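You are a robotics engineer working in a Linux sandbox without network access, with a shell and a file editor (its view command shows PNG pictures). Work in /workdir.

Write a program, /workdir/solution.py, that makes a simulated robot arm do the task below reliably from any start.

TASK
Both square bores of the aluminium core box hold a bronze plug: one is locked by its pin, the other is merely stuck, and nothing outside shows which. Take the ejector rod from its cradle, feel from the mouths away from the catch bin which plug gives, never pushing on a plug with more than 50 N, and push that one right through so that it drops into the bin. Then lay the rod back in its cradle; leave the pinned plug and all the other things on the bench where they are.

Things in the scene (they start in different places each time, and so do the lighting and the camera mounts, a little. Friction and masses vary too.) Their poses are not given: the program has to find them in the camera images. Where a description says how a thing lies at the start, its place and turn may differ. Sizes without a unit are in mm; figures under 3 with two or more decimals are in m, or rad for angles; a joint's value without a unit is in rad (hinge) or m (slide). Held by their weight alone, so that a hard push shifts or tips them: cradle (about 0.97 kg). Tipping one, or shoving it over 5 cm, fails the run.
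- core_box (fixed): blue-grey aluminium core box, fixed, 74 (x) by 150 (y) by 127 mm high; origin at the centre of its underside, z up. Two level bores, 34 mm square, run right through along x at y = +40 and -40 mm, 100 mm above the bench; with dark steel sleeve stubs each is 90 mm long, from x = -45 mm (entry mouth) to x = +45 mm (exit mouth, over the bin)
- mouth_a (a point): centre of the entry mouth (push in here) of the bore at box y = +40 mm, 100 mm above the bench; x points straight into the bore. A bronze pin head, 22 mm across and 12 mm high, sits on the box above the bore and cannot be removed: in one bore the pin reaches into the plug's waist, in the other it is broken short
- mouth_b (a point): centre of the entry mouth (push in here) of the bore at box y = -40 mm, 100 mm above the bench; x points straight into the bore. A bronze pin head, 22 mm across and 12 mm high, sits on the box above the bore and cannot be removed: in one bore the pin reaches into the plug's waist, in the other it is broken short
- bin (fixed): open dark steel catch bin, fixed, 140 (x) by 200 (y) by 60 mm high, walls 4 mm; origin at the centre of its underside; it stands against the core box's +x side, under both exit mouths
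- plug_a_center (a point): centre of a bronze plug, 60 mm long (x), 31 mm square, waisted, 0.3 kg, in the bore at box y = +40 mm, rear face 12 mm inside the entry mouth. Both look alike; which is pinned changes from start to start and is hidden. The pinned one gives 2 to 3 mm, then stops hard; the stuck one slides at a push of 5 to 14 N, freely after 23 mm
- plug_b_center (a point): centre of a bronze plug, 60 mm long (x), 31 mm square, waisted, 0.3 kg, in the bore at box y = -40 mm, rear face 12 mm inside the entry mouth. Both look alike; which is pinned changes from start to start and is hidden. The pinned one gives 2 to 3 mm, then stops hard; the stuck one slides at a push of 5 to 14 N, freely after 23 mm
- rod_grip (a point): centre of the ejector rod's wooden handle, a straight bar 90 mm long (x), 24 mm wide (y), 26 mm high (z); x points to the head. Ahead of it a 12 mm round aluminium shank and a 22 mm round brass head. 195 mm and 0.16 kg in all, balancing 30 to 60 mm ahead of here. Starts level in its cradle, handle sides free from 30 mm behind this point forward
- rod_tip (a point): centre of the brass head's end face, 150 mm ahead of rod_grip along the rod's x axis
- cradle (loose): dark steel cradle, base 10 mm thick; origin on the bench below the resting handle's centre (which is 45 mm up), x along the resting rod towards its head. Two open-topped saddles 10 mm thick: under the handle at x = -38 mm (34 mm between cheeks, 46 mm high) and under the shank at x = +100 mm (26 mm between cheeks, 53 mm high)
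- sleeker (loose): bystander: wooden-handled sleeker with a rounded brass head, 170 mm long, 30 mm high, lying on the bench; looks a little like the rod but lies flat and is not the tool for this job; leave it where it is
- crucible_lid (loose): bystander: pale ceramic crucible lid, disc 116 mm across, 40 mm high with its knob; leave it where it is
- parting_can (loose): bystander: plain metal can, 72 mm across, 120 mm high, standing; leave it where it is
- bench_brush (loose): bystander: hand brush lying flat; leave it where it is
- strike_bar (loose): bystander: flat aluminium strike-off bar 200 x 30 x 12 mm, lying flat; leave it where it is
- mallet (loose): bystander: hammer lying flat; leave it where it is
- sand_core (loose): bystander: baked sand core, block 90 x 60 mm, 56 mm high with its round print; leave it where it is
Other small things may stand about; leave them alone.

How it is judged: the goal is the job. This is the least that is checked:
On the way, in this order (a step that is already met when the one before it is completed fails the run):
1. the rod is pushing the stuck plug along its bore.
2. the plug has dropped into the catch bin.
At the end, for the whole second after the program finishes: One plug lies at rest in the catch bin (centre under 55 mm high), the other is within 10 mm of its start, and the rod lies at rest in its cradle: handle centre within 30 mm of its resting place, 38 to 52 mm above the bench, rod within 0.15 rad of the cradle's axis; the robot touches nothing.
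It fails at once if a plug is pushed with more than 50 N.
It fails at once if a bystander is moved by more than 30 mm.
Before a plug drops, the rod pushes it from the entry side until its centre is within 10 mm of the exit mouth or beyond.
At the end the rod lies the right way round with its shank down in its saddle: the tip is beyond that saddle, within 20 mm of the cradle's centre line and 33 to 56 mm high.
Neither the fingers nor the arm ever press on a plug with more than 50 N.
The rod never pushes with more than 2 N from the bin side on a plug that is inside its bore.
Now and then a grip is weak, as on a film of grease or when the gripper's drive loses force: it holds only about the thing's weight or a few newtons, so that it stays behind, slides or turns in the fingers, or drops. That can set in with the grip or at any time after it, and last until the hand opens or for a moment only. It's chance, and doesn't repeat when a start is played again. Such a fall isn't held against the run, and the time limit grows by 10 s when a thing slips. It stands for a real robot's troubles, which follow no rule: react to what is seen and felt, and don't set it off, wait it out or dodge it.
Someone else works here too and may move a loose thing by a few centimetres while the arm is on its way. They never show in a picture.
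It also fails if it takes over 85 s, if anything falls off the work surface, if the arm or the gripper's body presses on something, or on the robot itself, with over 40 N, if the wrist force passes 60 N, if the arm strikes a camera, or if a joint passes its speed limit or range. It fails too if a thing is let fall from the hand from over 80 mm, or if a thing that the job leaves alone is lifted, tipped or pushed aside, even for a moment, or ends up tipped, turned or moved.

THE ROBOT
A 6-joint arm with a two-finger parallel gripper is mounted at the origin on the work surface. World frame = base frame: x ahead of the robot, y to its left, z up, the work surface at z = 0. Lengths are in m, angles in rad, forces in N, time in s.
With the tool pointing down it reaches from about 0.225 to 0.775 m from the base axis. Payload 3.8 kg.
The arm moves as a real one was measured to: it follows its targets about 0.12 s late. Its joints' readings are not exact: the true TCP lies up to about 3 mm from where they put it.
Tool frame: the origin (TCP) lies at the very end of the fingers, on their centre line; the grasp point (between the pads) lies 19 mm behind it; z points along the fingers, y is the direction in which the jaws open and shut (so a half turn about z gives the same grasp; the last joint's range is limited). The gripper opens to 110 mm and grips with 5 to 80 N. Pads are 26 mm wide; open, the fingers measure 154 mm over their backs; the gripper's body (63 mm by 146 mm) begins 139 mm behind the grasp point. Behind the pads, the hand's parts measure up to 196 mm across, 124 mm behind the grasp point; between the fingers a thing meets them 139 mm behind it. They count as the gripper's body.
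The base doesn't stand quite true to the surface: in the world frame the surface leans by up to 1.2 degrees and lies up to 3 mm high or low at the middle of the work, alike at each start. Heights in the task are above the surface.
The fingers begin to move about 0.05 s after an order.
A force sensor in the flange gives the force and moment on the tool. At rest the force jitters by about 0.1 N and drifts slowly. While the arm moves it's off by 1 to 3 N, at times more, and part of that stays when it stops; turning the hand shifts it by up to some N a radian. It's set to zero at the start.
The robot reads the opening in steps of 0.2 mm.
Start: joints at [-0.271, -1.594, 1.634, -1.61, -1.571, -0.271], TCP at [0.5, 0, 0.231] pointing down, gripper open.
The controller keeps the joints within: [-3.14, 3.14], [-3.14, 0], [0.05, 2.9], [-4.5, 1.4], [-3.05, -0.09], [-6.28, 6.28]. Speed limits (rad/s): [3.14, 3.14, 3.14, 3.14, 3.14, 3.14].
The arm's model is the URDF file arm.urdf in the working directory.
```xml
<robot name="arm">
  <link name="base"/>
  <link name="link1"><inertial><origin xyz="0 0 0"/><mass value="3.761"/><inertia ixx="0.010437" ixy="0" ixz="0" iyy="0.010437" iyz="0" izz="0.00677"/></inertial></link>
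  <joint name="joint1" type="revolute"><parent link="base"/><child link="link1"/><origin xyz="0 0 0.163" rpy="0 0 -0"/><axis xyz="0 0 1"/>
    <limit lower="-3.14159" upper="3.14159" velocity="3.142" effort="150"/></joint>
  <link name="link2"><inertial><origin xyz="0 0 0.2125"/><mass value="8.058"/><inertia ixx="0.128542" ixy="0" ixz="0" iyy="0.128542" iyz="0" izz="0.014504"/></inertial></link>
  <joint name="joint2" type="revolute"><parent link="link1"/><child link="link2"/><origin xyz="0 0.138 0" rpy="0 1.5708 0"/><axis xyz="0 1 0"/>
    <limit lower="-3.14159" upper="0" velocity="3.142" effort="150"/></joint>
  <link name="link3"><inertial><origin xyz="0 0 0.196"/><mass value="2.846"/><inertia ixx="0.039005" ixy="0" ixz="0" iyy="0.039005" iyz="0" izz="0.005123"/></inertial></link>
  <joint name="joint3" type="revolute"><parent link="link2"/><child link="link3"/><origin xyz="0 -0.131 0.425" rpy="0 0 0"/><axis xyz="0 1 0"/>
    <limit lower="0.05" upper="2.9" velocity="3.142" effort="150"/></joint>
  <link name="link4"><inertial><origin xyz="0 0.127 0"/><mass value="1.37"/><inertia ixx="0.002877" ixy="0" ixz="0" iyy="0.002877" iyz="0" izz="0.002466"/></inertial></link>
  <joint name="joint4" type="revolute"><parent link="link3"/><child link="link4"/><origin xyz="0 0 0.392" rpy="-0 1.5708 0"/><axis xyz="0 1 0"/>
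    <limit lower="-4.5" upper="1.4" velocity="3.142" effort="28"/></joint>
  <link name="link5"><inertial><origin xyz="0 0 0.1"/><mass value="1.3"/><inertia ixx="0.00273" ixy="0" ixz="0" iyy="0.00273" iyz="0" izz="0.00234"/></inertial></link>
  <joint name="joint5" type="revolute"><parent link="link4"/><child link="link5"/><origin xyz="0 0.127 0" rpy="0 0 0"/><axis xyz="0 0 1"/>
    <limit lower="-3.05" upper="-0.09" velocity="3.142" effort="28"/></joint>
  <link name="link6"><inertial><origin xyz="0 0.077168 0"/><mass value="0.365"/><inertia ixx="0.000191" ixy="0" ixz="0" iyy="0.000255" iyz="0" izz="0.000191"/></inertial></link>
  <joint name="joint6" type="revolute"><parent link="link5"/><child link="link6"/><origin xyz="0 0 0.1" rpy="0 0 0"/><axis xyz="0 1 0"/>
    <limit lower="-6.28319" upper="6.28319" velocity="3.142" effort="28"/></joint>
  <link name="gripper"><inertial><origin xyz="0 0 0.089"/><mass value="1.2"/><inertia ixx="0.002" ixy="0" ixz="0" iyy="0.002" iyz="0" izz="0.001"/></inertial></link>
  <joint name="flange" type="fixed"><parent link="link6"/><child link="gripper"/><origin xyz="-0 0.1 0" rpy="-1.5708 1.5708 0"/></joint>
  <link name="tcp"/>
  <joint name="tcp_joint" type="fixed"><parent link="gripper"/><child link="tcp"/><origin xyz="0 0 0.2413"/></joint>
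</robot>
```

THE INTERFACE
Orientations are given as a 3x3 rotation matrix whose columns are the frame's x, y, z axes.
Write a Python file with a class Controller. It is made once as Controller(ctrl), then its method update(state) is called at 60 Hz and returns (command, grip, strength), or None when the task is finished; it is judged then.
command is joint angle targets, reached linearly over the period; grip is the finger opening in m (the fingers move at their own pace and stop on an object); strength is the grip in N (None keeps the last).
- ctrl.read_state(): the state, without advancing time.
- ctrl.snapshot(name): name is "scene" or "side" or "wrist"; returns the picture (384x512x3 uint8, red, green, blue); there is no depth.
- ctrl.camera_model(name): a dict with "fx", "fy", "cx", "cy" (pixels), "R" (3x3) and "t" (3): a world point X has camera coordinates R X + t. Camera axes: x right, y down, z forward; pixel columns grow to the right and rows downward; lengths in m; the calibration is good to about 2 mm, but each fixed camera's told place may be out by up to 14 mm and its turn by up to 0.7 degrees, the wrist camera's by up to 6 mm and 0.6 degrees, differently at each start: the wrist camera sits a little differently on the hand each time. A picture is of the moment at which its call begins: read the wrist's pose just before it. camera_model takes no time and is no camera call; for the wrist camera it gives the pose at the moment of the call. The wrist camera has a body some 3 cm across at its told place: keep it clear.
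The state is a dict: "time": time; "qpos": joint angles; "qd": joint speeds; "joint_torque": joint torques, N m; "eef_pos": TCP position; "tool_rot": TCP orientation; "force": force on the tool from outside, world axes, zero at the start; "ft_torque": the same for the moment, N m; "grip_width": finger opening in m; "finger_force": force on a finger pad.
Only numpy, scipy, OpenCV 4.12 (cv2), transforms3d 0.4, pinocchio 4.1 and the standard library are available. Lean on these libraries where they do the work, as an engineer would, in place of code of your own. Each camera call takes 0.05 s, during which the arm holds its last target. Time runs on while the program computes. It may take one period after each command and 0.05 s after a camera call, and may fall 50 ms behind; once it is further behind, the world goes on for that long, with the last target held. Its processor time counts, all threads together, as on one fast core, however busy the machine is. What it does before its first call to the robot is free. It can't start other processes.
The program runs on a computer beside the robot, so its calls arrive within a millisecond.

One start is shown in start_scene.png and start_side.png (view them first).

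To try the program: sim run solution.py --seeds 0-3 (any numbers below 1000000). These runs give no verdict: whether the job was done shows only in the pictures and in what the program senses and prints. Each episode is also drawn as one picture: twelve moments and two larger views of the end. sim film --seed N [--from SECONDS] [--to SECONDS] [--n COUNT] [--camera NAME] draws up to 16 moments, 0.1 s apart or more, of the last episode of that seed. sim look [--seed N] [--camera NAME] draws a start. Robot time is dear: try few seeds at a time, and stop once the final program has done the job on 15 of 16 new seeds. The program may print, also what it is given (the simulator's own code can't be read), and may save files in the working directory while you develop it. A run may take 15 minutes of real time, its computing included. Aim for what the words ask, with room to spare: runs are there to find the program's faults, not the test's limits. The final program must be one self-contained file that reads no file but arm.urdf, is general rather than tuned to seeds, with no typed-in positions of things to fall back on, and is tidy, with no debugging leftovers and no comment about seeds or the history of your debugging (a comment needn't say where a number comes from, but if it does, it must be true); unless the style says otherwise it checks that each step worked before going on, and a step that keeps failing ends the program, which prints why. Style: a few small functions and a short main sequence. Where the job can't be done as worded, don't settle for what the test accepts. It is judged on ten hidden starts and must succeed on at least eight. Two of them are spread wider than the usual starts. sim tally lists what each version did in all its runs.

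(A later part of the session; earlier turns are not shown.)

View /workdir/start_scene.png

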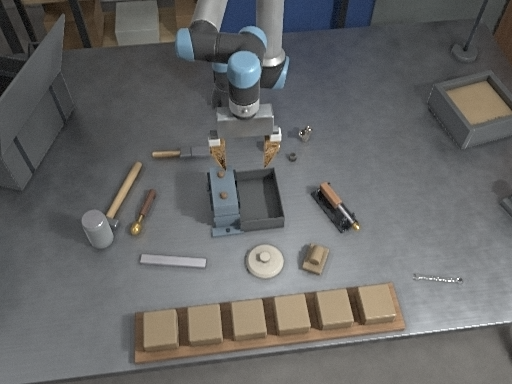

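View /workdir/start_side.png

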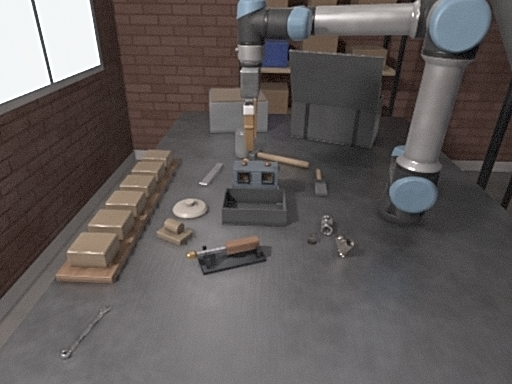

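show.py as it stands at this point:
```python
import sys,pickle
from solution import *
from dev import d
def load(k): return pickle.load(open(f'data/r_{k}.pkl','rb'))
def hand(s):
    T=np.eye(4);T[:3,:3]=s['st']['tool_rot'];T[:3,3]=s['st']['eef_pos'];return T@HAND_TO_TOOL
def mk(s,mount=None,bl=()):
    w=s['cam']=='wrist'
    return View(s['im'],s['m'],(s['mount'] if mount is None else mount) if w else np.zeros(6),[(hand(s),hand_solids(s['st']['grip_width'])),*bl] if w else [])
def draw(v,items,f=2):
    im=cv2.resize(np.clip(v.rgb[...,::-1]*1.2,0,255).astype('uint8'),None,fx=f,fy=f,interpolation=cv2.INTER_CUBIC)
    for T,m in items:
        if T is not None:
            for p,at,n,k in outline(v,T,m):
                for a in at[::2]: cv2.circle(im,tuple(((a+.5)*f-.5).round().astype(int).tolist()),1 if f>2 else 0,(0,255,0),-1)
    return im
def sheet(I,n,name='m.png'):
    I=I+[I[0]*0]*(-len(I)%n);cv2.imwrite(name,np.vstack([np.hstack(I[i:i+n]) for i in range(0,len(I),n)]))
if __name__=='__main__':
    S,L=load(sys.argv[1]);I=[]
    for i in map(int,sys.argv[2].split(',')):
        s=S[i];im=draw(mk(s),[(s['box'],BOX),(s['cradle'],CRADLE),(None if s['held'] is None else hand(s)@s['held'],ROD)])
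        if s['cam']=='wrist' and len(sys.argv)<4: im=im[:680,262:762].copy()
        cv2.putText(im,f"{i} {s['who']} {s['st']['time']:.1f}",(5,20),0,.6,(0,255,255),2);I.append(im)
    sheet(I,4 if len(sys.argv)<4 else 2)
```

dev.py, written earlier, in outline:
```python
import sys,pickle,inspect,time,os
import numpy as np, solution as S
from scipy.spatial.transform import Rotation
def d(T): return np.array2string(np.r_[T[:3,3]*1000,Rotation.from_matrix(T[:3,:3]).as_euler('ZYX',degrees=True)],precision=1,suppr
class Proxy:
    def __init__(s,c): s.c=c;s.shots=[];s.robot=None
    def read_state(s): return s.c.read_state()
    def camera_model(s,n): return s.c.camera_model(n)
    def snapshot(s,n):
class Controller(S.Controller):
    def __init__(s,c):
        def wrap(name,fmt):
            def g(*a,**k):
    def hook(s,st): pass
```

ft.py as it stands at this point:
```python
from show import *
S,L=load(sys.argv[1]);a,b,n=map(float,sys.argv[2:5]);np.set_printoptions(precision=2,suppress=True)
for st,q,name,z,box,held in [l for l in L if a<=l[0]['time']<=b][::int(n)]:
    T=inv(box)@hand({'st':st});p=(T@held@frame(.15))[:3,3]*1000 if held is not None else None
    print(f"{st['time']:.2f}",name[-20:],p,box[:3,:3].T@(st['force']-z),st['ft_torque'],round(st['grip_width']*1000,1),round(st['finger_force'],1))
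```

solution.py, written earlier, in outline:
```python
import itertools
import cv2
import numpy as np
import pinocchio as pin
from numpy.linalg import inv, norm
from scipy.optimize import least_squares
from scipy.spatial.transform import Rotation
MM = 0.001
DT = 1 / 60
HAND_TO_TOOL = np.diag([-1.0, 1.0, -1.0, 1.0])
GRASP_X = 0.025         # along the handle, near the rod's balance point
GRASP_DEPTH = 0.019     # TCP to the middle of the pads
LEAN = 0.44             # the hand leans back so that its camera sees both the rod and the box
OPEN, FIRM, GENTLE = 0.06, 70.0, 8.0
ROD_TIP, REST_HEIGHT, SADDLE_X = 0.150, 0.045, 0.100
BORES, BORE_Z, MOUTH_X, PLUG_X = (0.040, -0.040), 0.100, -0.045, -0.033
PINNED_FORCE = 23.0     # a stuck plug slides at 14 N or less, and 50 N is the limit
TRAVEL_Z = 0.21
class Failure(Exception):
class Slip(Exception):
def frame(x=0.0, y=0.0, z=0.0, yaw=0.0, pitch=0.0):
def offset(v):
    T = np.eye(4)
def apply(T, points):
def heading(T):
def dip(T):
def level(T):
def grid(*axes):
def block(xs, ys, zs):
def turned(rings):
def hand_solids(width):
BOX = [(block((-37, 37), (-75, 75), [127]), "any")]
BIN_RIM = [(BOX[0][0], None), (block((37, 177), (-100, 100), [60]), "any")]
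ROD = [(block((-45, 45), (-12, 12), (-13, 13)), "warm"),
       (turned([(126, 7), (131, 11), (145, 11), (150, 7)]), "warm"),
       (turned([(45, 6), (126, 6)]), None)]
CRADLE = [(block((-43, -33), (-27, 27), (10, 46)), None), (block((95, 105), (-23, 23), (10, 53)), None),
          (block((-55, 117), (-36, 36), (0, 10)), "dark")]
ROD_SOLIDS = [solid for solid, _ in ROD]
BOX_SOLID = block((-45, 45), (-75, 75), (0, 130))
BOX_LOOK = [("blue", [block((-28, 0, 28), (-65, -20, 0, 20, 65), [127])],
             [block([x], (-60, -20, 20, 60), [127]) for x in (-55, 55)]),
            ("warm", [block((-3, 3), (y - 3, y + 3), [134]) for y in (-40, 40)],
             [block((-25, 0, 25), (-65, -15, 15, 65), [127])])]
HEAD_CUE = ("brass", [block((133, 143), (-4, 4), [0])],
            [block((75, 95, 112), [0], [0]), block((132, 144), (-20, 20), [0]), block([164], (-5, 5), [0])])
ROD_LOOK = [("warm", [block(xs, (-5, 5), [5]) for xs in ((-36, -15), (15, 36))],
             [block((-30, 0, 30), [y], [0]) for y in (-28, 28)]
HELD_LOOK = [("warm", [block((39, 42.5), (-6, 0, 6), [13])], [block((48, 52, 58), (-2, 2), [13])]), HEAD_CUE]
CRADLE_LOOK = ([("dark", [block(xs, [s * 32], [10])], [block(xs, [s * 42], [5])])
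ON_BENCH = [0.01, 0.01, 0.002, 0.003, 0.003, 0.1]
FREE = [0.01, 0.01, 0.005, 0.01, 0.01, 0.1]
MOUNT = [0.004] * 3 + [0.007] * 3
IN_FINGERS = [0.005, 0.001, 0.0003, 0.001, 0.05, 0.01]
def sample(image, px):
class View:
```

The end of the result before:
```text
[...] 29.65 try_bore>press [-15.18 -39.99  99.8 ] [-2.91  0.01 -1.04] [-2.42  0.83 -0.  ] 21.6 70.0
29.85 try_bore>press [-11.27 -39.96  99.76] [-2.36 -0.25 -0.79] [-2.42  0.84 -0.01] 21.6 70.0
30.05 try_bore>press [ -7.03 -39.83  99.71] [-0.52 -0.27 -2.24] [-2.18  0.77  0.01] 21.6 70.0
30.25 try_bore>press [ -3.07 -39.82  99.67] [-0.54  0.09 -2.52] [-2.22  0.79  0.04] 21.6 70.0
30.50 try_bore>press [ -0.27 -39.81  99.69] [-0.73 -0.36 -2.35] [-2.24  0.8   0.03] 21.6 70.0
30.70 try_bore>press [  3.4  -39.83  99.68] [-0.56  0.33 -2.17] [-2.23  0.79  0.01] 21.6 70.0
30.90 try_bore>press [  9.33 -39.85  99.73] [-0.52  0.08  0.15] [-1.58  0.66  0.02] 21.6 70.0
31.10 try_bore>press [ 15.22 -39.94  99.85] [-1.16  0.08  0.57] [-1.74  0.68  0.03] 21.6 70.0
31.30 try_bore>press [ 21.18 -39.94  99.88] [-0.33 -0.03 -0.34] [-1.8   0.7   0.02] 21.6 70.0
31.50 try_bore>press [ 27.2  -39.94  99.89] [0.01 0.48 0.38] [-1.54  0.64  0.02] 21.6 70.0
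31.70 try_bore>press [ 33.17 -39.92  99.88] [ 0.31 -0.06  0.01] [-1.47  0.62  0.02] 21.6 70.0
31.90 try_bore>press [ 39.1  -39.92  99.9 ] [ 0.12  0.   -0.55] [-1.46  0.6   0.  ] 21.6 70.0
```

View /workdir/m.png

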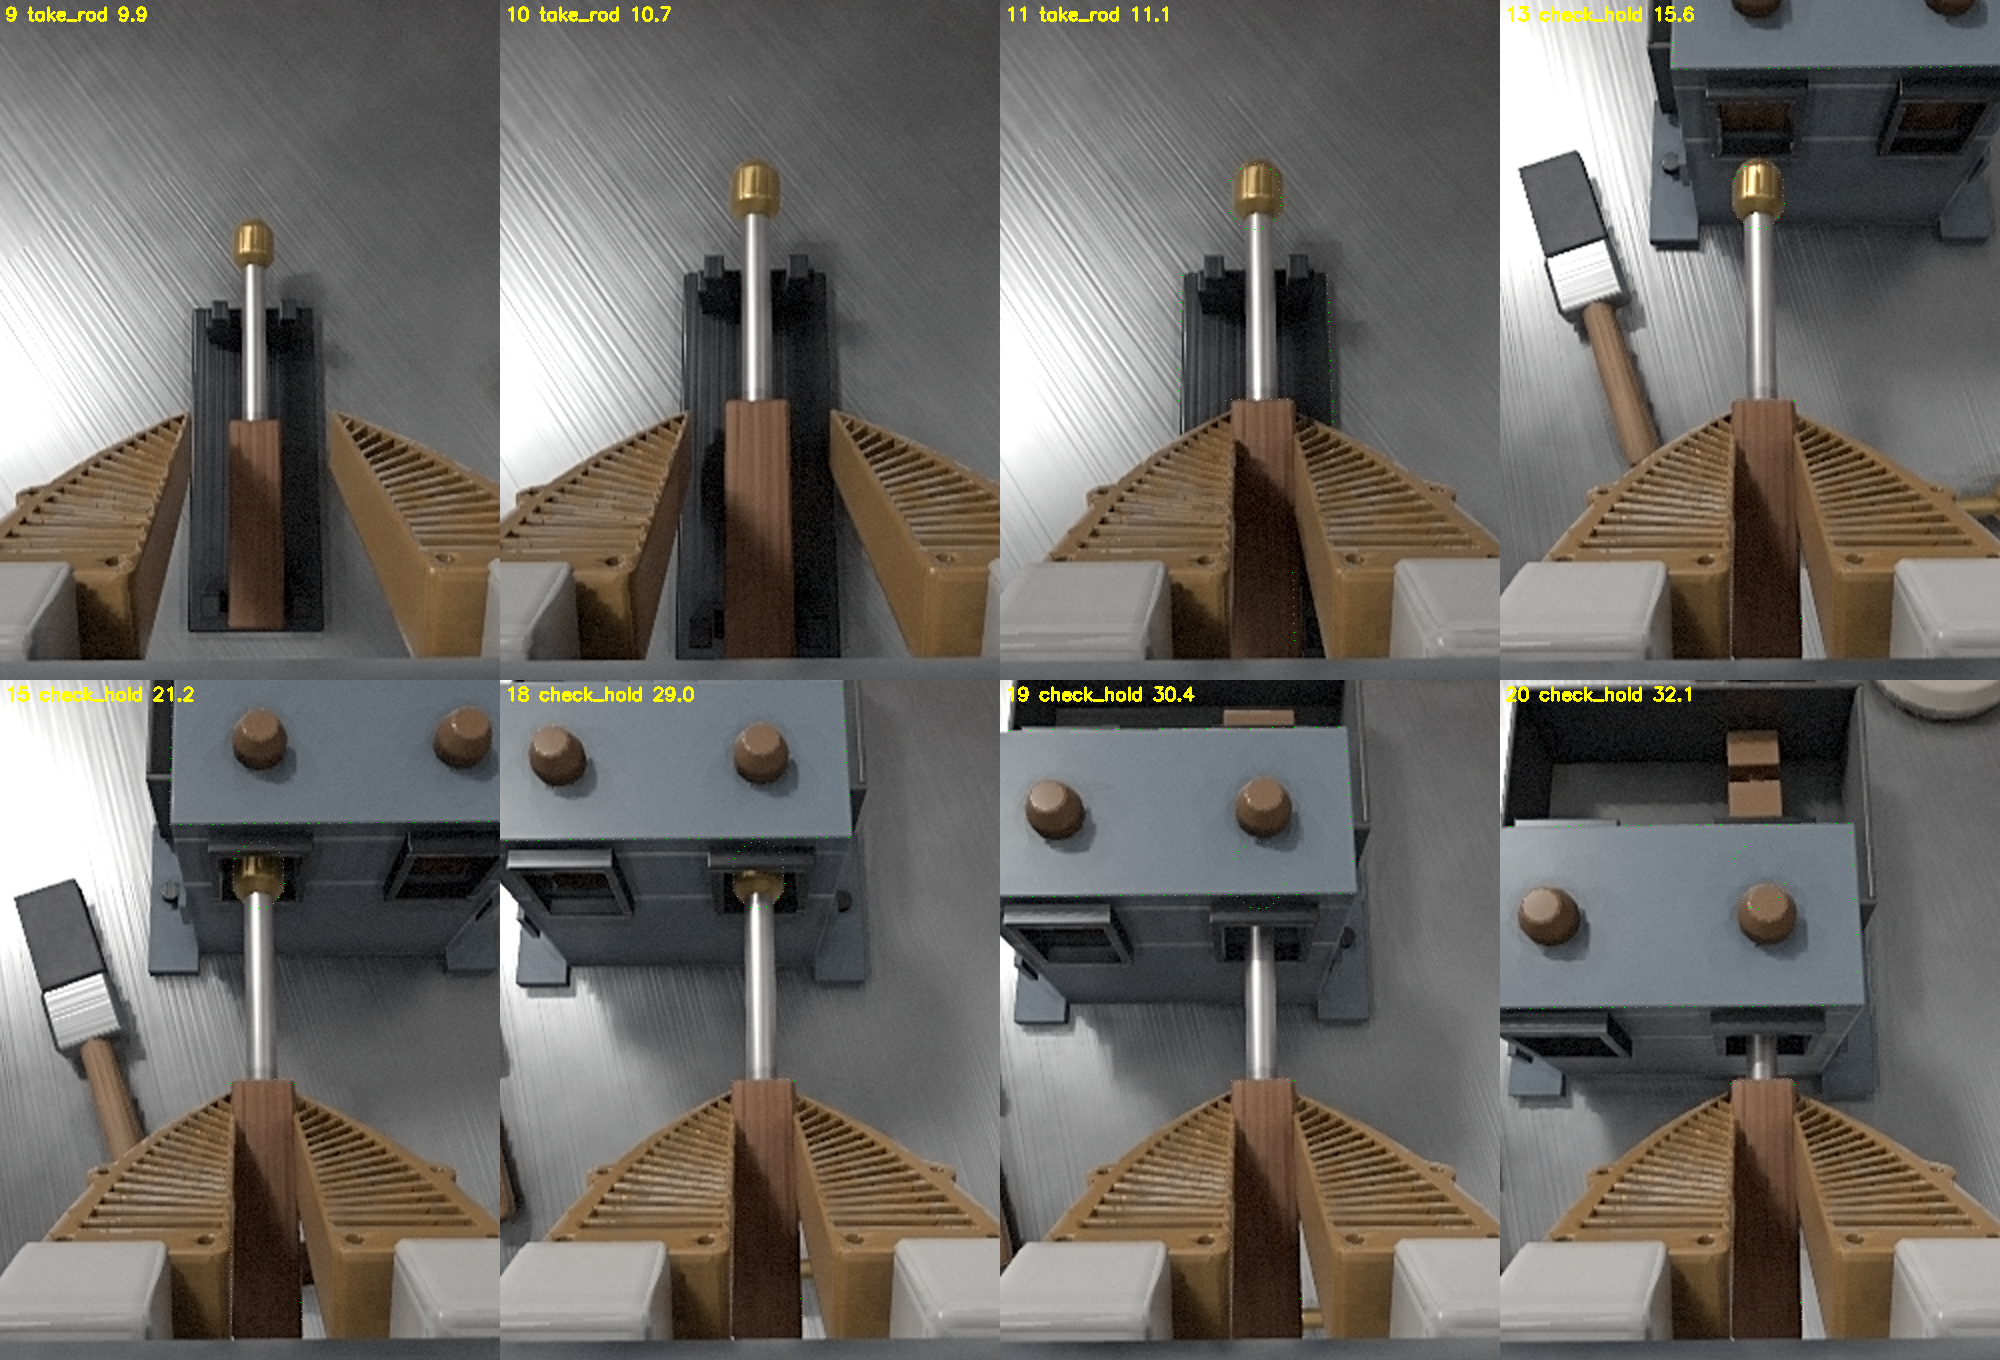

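```bash
cd /workdir; cat > t3.py <<'E'
from show import *
S,L=load(41171)
I=[]
for i in (10,13):
    s=S[i];v=mk(s);T=hand(S[13])@S[13]['held'] if i==13 else S[11]['cradle']@frame(z=.045)
    im=draw(v,[(T,ROD),(S[11]['cradle'] if i==10 else None,CRADLE)],7);I.append(im[70*7:230*7,205*7:305*7])
s=S[7];v=mk(s);T=S[11]['cradle'];im=draw(v,[(T@frame(z=.045),ROD),(T,CRADLE)],7);c=(v.project(T,np.array([[.05,0,.03]]))[0]*7).astype(int);I.append(im[c[1]-560:c[1]+560,c[0]-250:c[0]+250])
cv2.imwrite('m.png',np.hstack(I))
E
python t3.py
cat > touch.py <<'E'
import sys;sys.path.insert(0,'/workdir')
import dev,solution as S,numpy as np
from solution import *
def job(r):
    yield from find_box(r)
    yield from take_rod(r)
    print('box',dev.d(r.box),'cradle',dev.d(r.cradle),'held',dev.d(r.held))
    yield from r.go(at_bore(r,BORES[0],MOUTH_X-.02))
    r.look()
    yield from r.move(at_bore(r,.04,-.036));yield from r.settle()
    c=at_bore(r,.04,-.036)
    for v in ((0,0,1),(0,0,-1),(0,1,0),(0,-1,0)):
        yield from r.tare()
        ok=yield from r.press(frame(*(r.box[:3,:3]@v*.012))@c,.008,1.5)
        print(v,ok,((inv(r.box)@r.hand()@r.held@frame(.15))[:3,3]*1000).round(1))
        yield from r.move(c);yield from r.settle()
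    yield from r.move(at_bore(r,.04,-.07))
    old=r.cradle
    yield from lay_rod(r)
    print('cradle change',dev.d(inv(old)@r.cradle))
    r.grip=0
    for p in (old@frame(0,.09,.03),):
        yield from r.go(level(p),.13);yield from r.tare()
        yield from r.press(frame(z=-.05)@level(p),.015,2);print('bench',dev.d(r.hand()))
S.job=job
Controller=dev.Controller
E
sim run touch.py --seeds 0,16
```

View /workdir/m.png

```text
seed 0: ran (28.04 s, 1.68 s of it while the program computed)
  peaks (forces smoothed over 0.04 s; joint_speed as a share of its limit): {'wrist_N': 3.37, 'joint_speed': 0.73}
  printed:
    box [503.2 -29.6  -0.4  77.2  -0.6  -0.5] cradle [401.1 279.4  -5.   55.6  -0.2  -0.1] held [-22.8  -2.4  28.7   0.3  24.3  -0. ]
    (0, 0, 1) True [-36.   40.1 111.8]
    (0, 0, -1) False [-35.9  40.   98.3]
    (0, 1, 0) False [-36.   46.4  99.9]
    (0, -1, 0) False [-36.   33.4  99.8]
    stopped: the rod slid -1 mm and turned 0.07 rad
    r_41171 mount [-0.7  3.9 -3.5 -1.7 -0.4 -3.6]
seed 16: ran (37.43 s, 1.51 s of it while the program computed)
  peaks (forces smoothed over 0.04 s; joint_speed as a share of its limit): {'wrist_N': 6.26, 'joint_speed': 0.73}
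  printed:
    box [541.8  59.4  -0.3  86.5  -0.4  -0.6] cradle [392.5 465.9  -5.5  54.9  -0.9   0.1] held [-22.8  -0.5  29.7   0.   24.9   0.1]
    (0, 0, 1) False [-36.   40.2 105.2]
    (0, 0, -1) False [-36.   40.   92.5]
    (0, 1, 0) False [-36.   47.3  99.9]
    (0, -1, 0) False [-36.   34.9  99.8]
    cradle change [29.2 -0.5 -7.4  0.1  0.1  0. ]
    bench [318.7 517.3   0.3  54.9  -0.   -0. ]
    r_53503 mount [-1.4  4.9 -5.5 -2.   1.5 -0.7]
seed 0 drawn, picture: /workdir/pics/film_12_0.png
seed 16 drawn, picture: /workdir/pics/film_12_16.png
2 run
```

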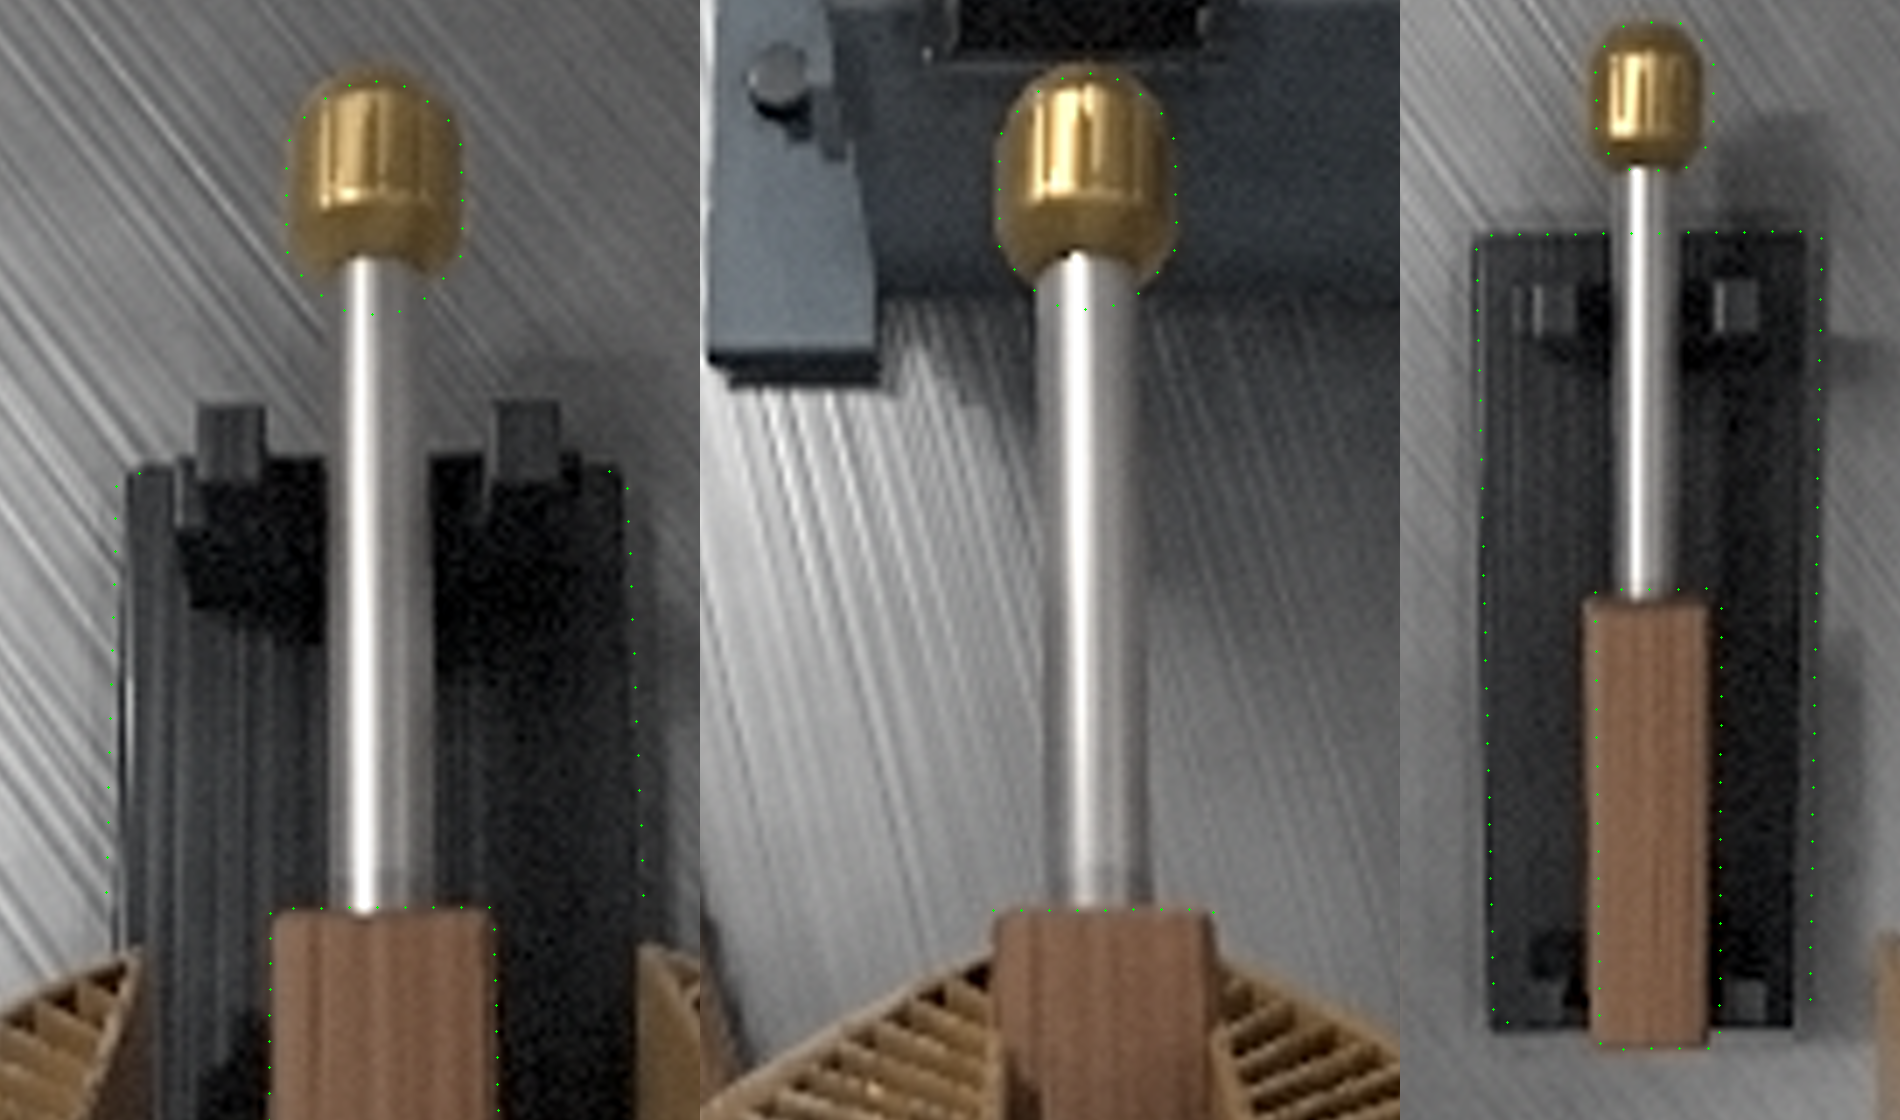

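```bash
cd /workdir; tail -22 data/r_41171.txt; python ft.py 41171 16.3 19.8 6; tail -22 data/r_53503.txt; python show.py 53503 10,11,13,14,15,16,17
```

View /workdir/m.png

```text
11.08 #11 take_rod:see_held [ 0.2 -2.4 -1.   0.2 -0.9 -0. ]
11.08 -- take_rod
11.77 #12 see_held:fit [403.2 278.1  68.4  56.   -1.1  -0.1] [0.48]
11.77 #12 check_hold:see_held [ 0.1 -0.3 -0.5  0.2 -0.  -0. ]
11.77 -- go
15.58 -- 
16.25 -- tare
16.35 -- press
18.00 -- 
18.50 -- tare
18.60 -- press
19.12 -- 
19.38 -- tare
19.48 -- press
20.58 -- 
20.98 -- tare
21.08 -- press
22.25 -- 
23.07 -- lay_rod>go
26.63 #14 see_held:fit [398.6 275.7 160.9  55.8   3.6  -0.1] [0.47]
26.63 #14 check_hold:see_held [-0.8 -0.5  1.   0.2  3.8  0. ]
26.63 -- 
16.30 tare [-36.03  40.04  99.96] [-7.16  8.12 -0.6 ] [-1.42  0.61  0.02] 20.7 70.0
16.40 press [-36.01  40.08  99.93] [-0.17  0.2  -0.08] [-1.44  0.62  0.01] 20.7 70.0
16.50 press [-36.03  40.09 100.34] [ 0.26 -0.12 -0.39] [-1.47  0.61  0.02] 20.7 70.0
16.60 press [-35.96  40.09 101.  ] [ 0.04 -0.07 -0.16] [-1.45  0.62  0.02] 20.7 70.0
16.70 press [-36.02  40.07 101.8 ] [ 0.4   0.19 -0.49] [-1.46  0.62  0.03] 20.7 70.0
16.80 press [-35.99  40.06 102.58] [ 0.45 -0.22 -0.36] [-1.46  0.63  0.02] 20.7 70.0
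16.90 press [-36.02  40.07 103.36] [ 0.52 -0.55 -0.39] [-1.46  0.61  0.02] 20.7 70.0
17.00 press [-36.05  40.06 104.15] [ 0.02 -0.2  -0.41] [-1.45  0.62  0.03] 20.7 70.0
17.10 press [-36.01  40.06 104.95] [ 0.56 -0.42 -0.07] [-1.45  0.6   0.03] 20.7 70.0
17.20 press [-36.02  40.06 105.75] [ 0.01 -0.37 -0.45] [-1.47  0.61  0.03] 20.7 70.0
17.30 press [-35.97  40.06 106.53] [ 0.05  0.21 -0.51] [-1.46  0.61  0.01] 20.7 70.0
17.40 press [-36.01  40.07 107.34] [-0.02  0.18 -0.45] [-1.47  0.62  0.02] 20.7 70.0
17.50 press [-35.98  40.06 108.12] [-0.09  0.04 -0.61] [-1.48  0.62  0.02] 20.7 70.0
17.60 press [-35.99  40.06 108.91] [-0.08  0.02 -1.26] [-1.48  0.63  0.02] 20.7 70.0
17.70 press [-36.01  40.06 109.71] [ 0.02  0.32 -0.82] [-1.47  0.63  0.03] 20.7 70.0
17.80 press [-35.99  40.08 110.49] [ 0.48  0.1  -0.47] [-1.47  0.61  0.02] 20.7 70.0
17.90 press [-36.02  40.07 111.26] [ 0.66  0.16 -0.69] [-1.45  0.61  0.03] 20.7 70.0
18.00  [-36.01  40.06 111.77] [ 0.59  0.01 -0.38] [-1.47  0.61  0.04] 20.7 70.0
18.10  [-36.02  40.03 111.65] [0.15 0.03 0.13] [-1.39  0.61  0.03] 20.7 70.0
18.20  [-36.02  39.97 107.88] [-0.8   0.17 -0.42] [-1.42  0.6   0.04] 20.7 70.0
18.30  [-35.99  40.11 102.31] [ 0.27 -0.98 -0.72] [-1.53  0.62  0.02] 20.7 70.0
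18.40  [-35.95  40.14 100.37] [ 0.23 -0.36 -0.19] [-1.49  0.6   0.02] 20.7 70.0
18.50 tare [-35.95  40.11  99.99] [-0.18 -0.13  0.3 ] [-1.43  0.6   0.03] 20.7 70.0
18.60 press [-36.    40.06  99.95] [-0.03  0.23  0.16] [-1.4   0.59  0.03] 20.7 70.0
18.70 press [-35.98  40.08  99.79] [-0.07 -0.27  0.05] [-1.38  0.6   0.04] 20.7 70.0
18.80 press [-35.97  40.06  99.22] [0.16 0.15 0.35] [-1.28  0.58  0.04] 20.7 70.0
18.90 press [-35.97  40.04  98.49] [-0.22 -0.11  1.06] [-1.16  0.56  0.05] 20.7 70.0
19.00 press [-35.98  39.98  97.79] [-1.04 -0.12  1.57] [-1.05  0.51  0.03] 20.7 70.0
19.10 press [-35.9   40.01  98.2 ] [ 0.27 -0.13  1.4 ] [-0.92  0.55  0.08] 20.7 70.0
19.20  [-35.9   40.02  98.57] [ 0.23 -0.24  0.79] [-1.04  0.49  0.02] 20.7 70.0
19.30  [-35.97  40.04  99.48] [0.17 0.32 0.07] [-1.28  0.58  0.03] 20.7 70.0
19.40 tare [-35.97  40.03  99.84] [-0.17  0.12 -0.63] [-1.37  0.59  0.01] 20.7 70.0
19.50 press [-36.02  40.05  99.92] [ 0.01 -0.02  0.01] [-1.42  0.59  0.02] 20.7 70.0
19.60 press [-36.04  40.27  99.92] [ 0.32 -0.48 -0.11] [-1.41  0.57  0.02] 20.7 70.0
19.70 press [-36.01  40.93  99.92] [ 0.11 -0.35 -0.32] [-1.4   0.59  0.02] 20.7 70.0
19.80 press [-36.03  41.7   99.92] [ 0.51 -0.06  0.14] [-1.41  0.58  0.01] 20.7 70.0
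17.99 -- press
19.24 -- 
19.68 -- tare
19.77 -- press
20.99 -- 
21.43 -- tare
21.52 -- press
22.49 -- 
23.29 -- lay_rod>go
27.07 #14 see_held:fit [388.8 461.3 159.7  54.6  -0.6   0.1] [0.83]
27.07 #14 check_hold:see_held [-0.1  0.6  0.5 -0.3  0.3 -0. ]
27.12 #15 see_cradle:fit [394.  466.5  -8.9  55.1  -0.9   0.1] [0.98]
27.07 -- lay_rod
28.38 #16 see_cradle:fit [409.8 489.7 -12.4  55.   -0.8   0.1] [0.73]
29.16 -- lay_rod>tare
29.26 -- lay_rod>press
30.51 -- lay_rod>fingers
30.96 -- lay_rod
31.86 -- go
34.11 -- tare
34.21 -- press
36.12 --
```

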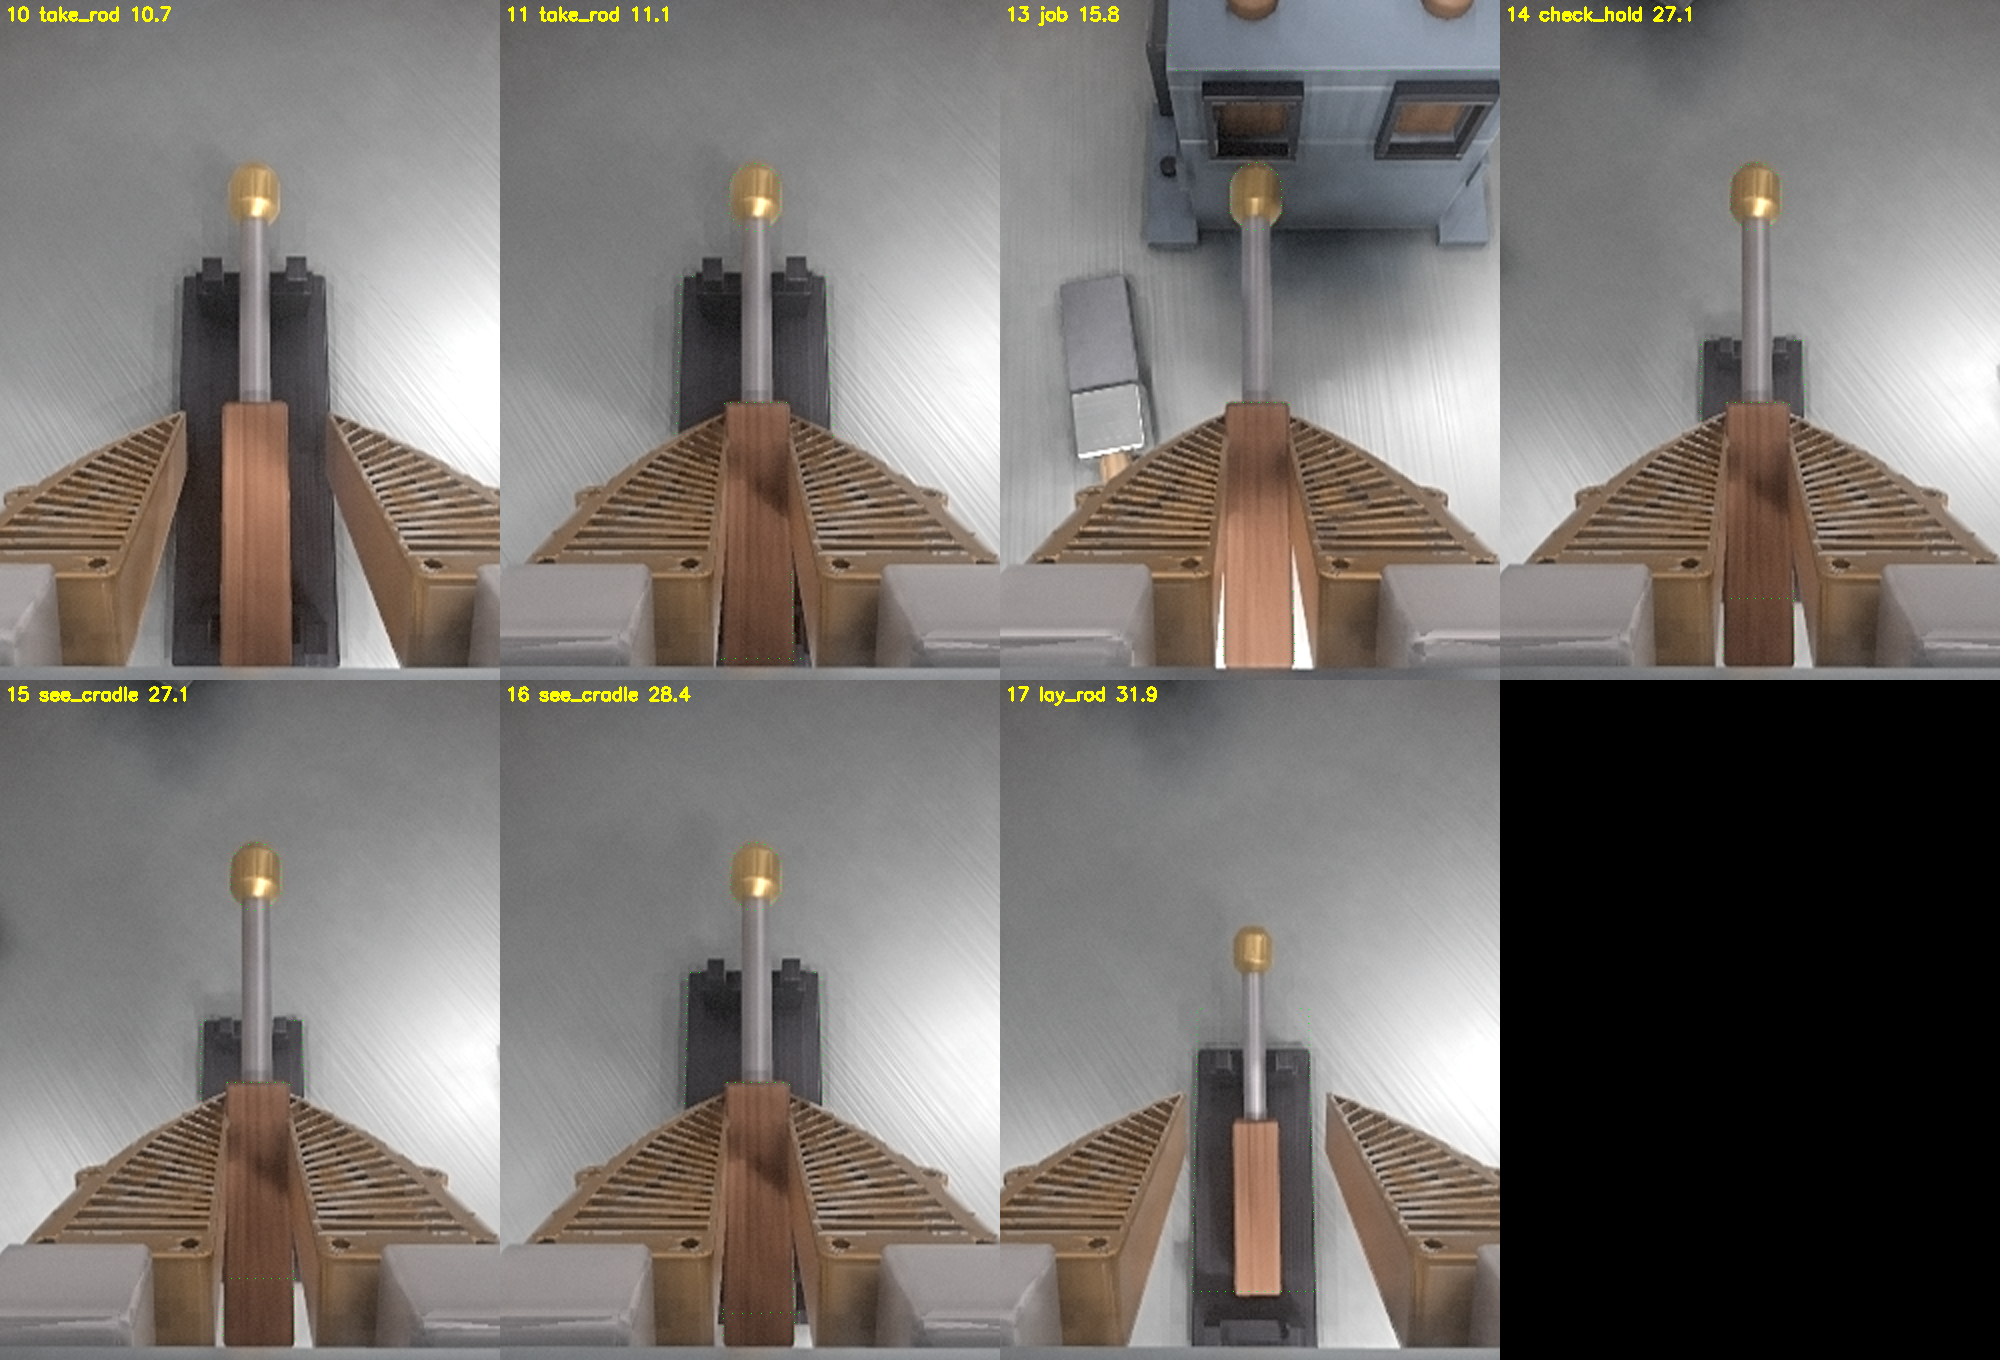

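```bash
cd /workdir; cat > t4.py <<'E'
from show import *
for k in (41171,53503):
    S,L=load(k)
    last=None
    for l in L:
        w=(round(l[0]['grip_width']*1000,1),round(l[0]['finger_force']))
        if l[0]['time']>10.9 and w!=last and (last is None or abs(w[0]-last[0])>.3 or w[1]!=last[1]):print(round(l[0]['time'],2),w,end='; ');last=w
    print()
    for i in (11,12,13,14):
        s=S[i];print(i,d(inv(S[12]['held'])@inv(hand(s))@fit(ROD,[mk(s)],hand(s)@S[12]['held'],IN_FINGERS)))
E
python t4.py
cat > t5.py <<'E'
from show import *
import glob,solution as So
np.set_printoptions(precision=2,suppress=True,linewidth=170)
# joint box+rod+cradle fit with free shapes and lens terms
def models(p):
    hw,hl,h0,h1,h2,r0,r3,r,c0,c1,cw,bx,by=p
    rod=[(block((-hl,hl),(-hw,hw),(-13,13)),'warm'),(turned([(45,6),(h0-1,6)]),None),(turned([(h0,r0),(h1,r),(h2,r),(150,r3)]),'warm')]
    cr=[(s,None) for s,_ in rod]+[(block((-43,-33),(-27,27),(-35,1)),None),(block((95,105),(-23,23),(-35,8)),None),(block((c0,c1),(-cw,cw),(-45,-35)),'dark')]
    return [(block((-bx,bx),(-by,by),[127]),'any')],rod,cr
class LV(View):
    k=0;fs=1
    def project(s,T,pts):
        p=apply(offset(s.mount)@s.told@T,pts);n=p[...,:2]/np.maximum(p[...,2:],.01)
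        return n*(1+s.k*np.minimum((n**2).sum(-1,keepdims=True),1.5))*s.focal*s.fs+s.centre
runs=[]
for k in (41171,53503):
    S,L=load(k);V=[mk(s,S[9]['mount']) for s in S]
    for v in V:v.__class__=LV
    runs.append(dict(bv=[V[i] for i in (0,2,3,4,13)],rv=V[7:11],B=S[9]['box'],R=S[11]['cradle']@frame(z=.045),m=S[9]['mount']))
p0=np.array([12,45,126,131,145,7,7,11,-55,117,36,37,75.]);ps=np.array([1,1,2,2,2,2,2,1,5,5,3,.5,.5])
for lens in (0,1):
  x=np.zeros(13+1+19*len(runs))
  def un(x):
    M=models(p0+x[:13]*ps);o=[]
    for j,r in enumerate(runs):
        y=x[14+19*j:33+19*j]
        for v in r['bv']+r['rv']:v.mount=y[:6]*MOUNT;v.k=x[13]*.03*lens;v.fs=1+y[18]*.01*lens
        B=r['B']@offset(y[6:12]*FREE);R=r['R']@offset(y[12:18]*FREE)
        o+=[(v,B,M[0]) for v in r['bv']]+[(v,R,M[1]) for v in r['rv']]+[(v,R,M[2]) for v in r['rv']]
    return o
  for j,r in enumerate(runs):x[14+19*j:20+19*j]=r['m']/MOUNT
  for reach in (4,3,2,2):
    mt=[]
    for a,(v,T,M) in enumerate(un(x)):
        for b,(solid,kind) in enumerate(M):
            if not kind: continue
            for pts,at,n,kind in outline(v,T,[(s,None) for s,_ in M[:b]]+[M[b]]):
                sh,cl=find_edges(v,at,n,kind,reach)
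                px=v.project(T,solid);h=cv2.convexHull(px.astype('f4'),returnPoints=False)[:,0];A,Bq=solid[h],solid[np.roll(h,-1)]
                u=np.clip(((pts[:,None]-A)*(Bq-A)).sum(2)/((Bq-A)**2).sum(1),0,1);e=norm(A+u[...,None]*(Bq-A)-pts[:,None],axis=2).argmin(1)
                mt.append((a,b,h[e][cl],np.roll(h,-1)[e][cl],u[np.arange(len(e)),e][cl,None],(at+n*sh[:,None])[cl],n[cl]))
    def res(x,raw=False):
        o=un(x);E=[]
        for a,b,i,j,u,q,n in mt:
            v,T,M=o[a];s=M[b][0];E.append(((v.project(T,s[i]*(1-u)+s[j]*u)-q)*n).sum(1))
        return E if raw else np.r_[np.concatenate(E),x*.5]
    x=least_squares(res,x,loss='cauchy',f_scale=.5,max_nfev=8).x
  print('lens',lens,'shape',p0+x[:13]*ps,'k',x[13]*.03,'med',np.median(abs(np.concatenate(res(x,1)))))
  for j,r in enumerate(runs):
    y=x[14+19*j:33+19*j];print(' mount',y[:6]*MOUNT*1000,'f%',y[18],d(r['B']@offset(y[6:12]*FREE)),d(r['R']@offset(y[12:18]*FREE)))
E
OMP_NUM_THREADS=1 python t5.py
```

```text
10.92 (21.6, 62); 10.93 (21.6, 70); 14.42 (21.1, 52); 14.43 (22.0, 29); 14.45 (22.7, 17); 14.47 (23.1, 13); 14.48 (23.3, 12); 14.5 (21.1, 73); 14.52 (20.7, 70); 
11 [ 0.  -0.2 -0.   0.1  0.   0. ]
12 [ 0.1 -0.2 -0.   0.2  0.1  0. ]
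13 [-0.7  0.6 -0.  -0.2  3.3 -0. ]
14 [-0.6  0.5 -0.  -0.2  3.5 -0. ]
10.91 (21.6, 62); 10.93 (21.6, 70); 30.57 (23.3, 8); 30.59 (26.4, 0); 30.61 (30.8, 0); 30.62 (35.9, 0); 30.64 (41.6, 0); 30.66 (47.1, 0); 30.68 (50.8, 0); 30.69 (53.5, 0); 30.71 (55.4, 0); 30.73 (56.8, 0); 30.74 (57.9, 0); 30.76 (58.5, 0); 30.77 (59.0, 0); 30.81 (59.4, 0); 30.86 (59.8, 0); 30.93 (60.1, 0); 31.98 (58.3, 0); 31.99 (55.2, 0); 32.01 (50.8, 0); 32.02 (45.8, 0); 32.04 (40.0, 0); 32.06 (34.1, 0); 32.08 (27.7, 0); 32.09 (21.1, 0); 32.11 (15.0, 0); 32.12 (10.6, 0); 32.14 (7.5, 0); 32.16 (5.3, 0); 32.17 (3.7, 0); 32.19 (2.6, 0); 32.21 (1.8, 0); 32.23 (1.3, 0); 32.24 (0.9, 0); 32.27 (0.4, 0); 35.98 (0.4, 2); 35.99 (0.4, 3); 36.01 (0.4, 4); 36.04 (0.4, 3); 36.06 (0.4, 2); 36.08 (0.4, 1); 36.11 (0.4, 0); 
11 [-0. -0. -0.  0. -0.  0.]
12 [ 0.  -0.3 -0.1  0.1  0.1  0. ]
13 [-0.4  0.7 -0.  -0.2 -0.1 -0. ]
14 [-0.   0.6 -0.  -0.3  0.1 -0. ]
lens 0 shape [ 11.79  44.42 126.63 130.31 144.52   6.63   5.98  10.07 -56.76 117.09  34.67  37.09  75.22] k -1.6347522595081996e-20 med 0.15907205613414482
 mount [  3.2    5.69  -1.88   1.61  -7.41 -24.53] f% 3.6901021422566805e-20 [504.3 -29.9   0.3  76.   -0.3  -0.7] [398.4 281.6  44.8  54.3  -0.1  -0.4]
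 mount [ -0.95   5.15  -3.07  -0.83   2.79 -14.34] f% 0.0 [542.5  59.5   0.6  85.6  -0.5  -0.8] [390.4 465.6  44.5  54.2  -0.4  -0.3]
lens 1 shape [ 11.91  44.78 127.19 131.51 144.56   6.16   7.48  10.23 -57.38 118.03  34.98  37.26  75.44] k 0.011559545343901486 med 0.1498969752541217
 mount [  3.21   5.11  -1.34   1.13  -7.34 -23.73] f% -0.6524493872678178 [503.6 -29.7   0.8  76.1  -0.3  -0.5] [398.  280.9  44.   54.3  -0.3  -0.4]
 mount [ -0.87   4.79  -2.36  -1.6    2.68 -15.99] f% -0.5026251353355089 [542.3  59.9   1.   85.6  -0.6  -0.6] [390.  465.3  43.6  54.1  -0.7  -0.3]
```

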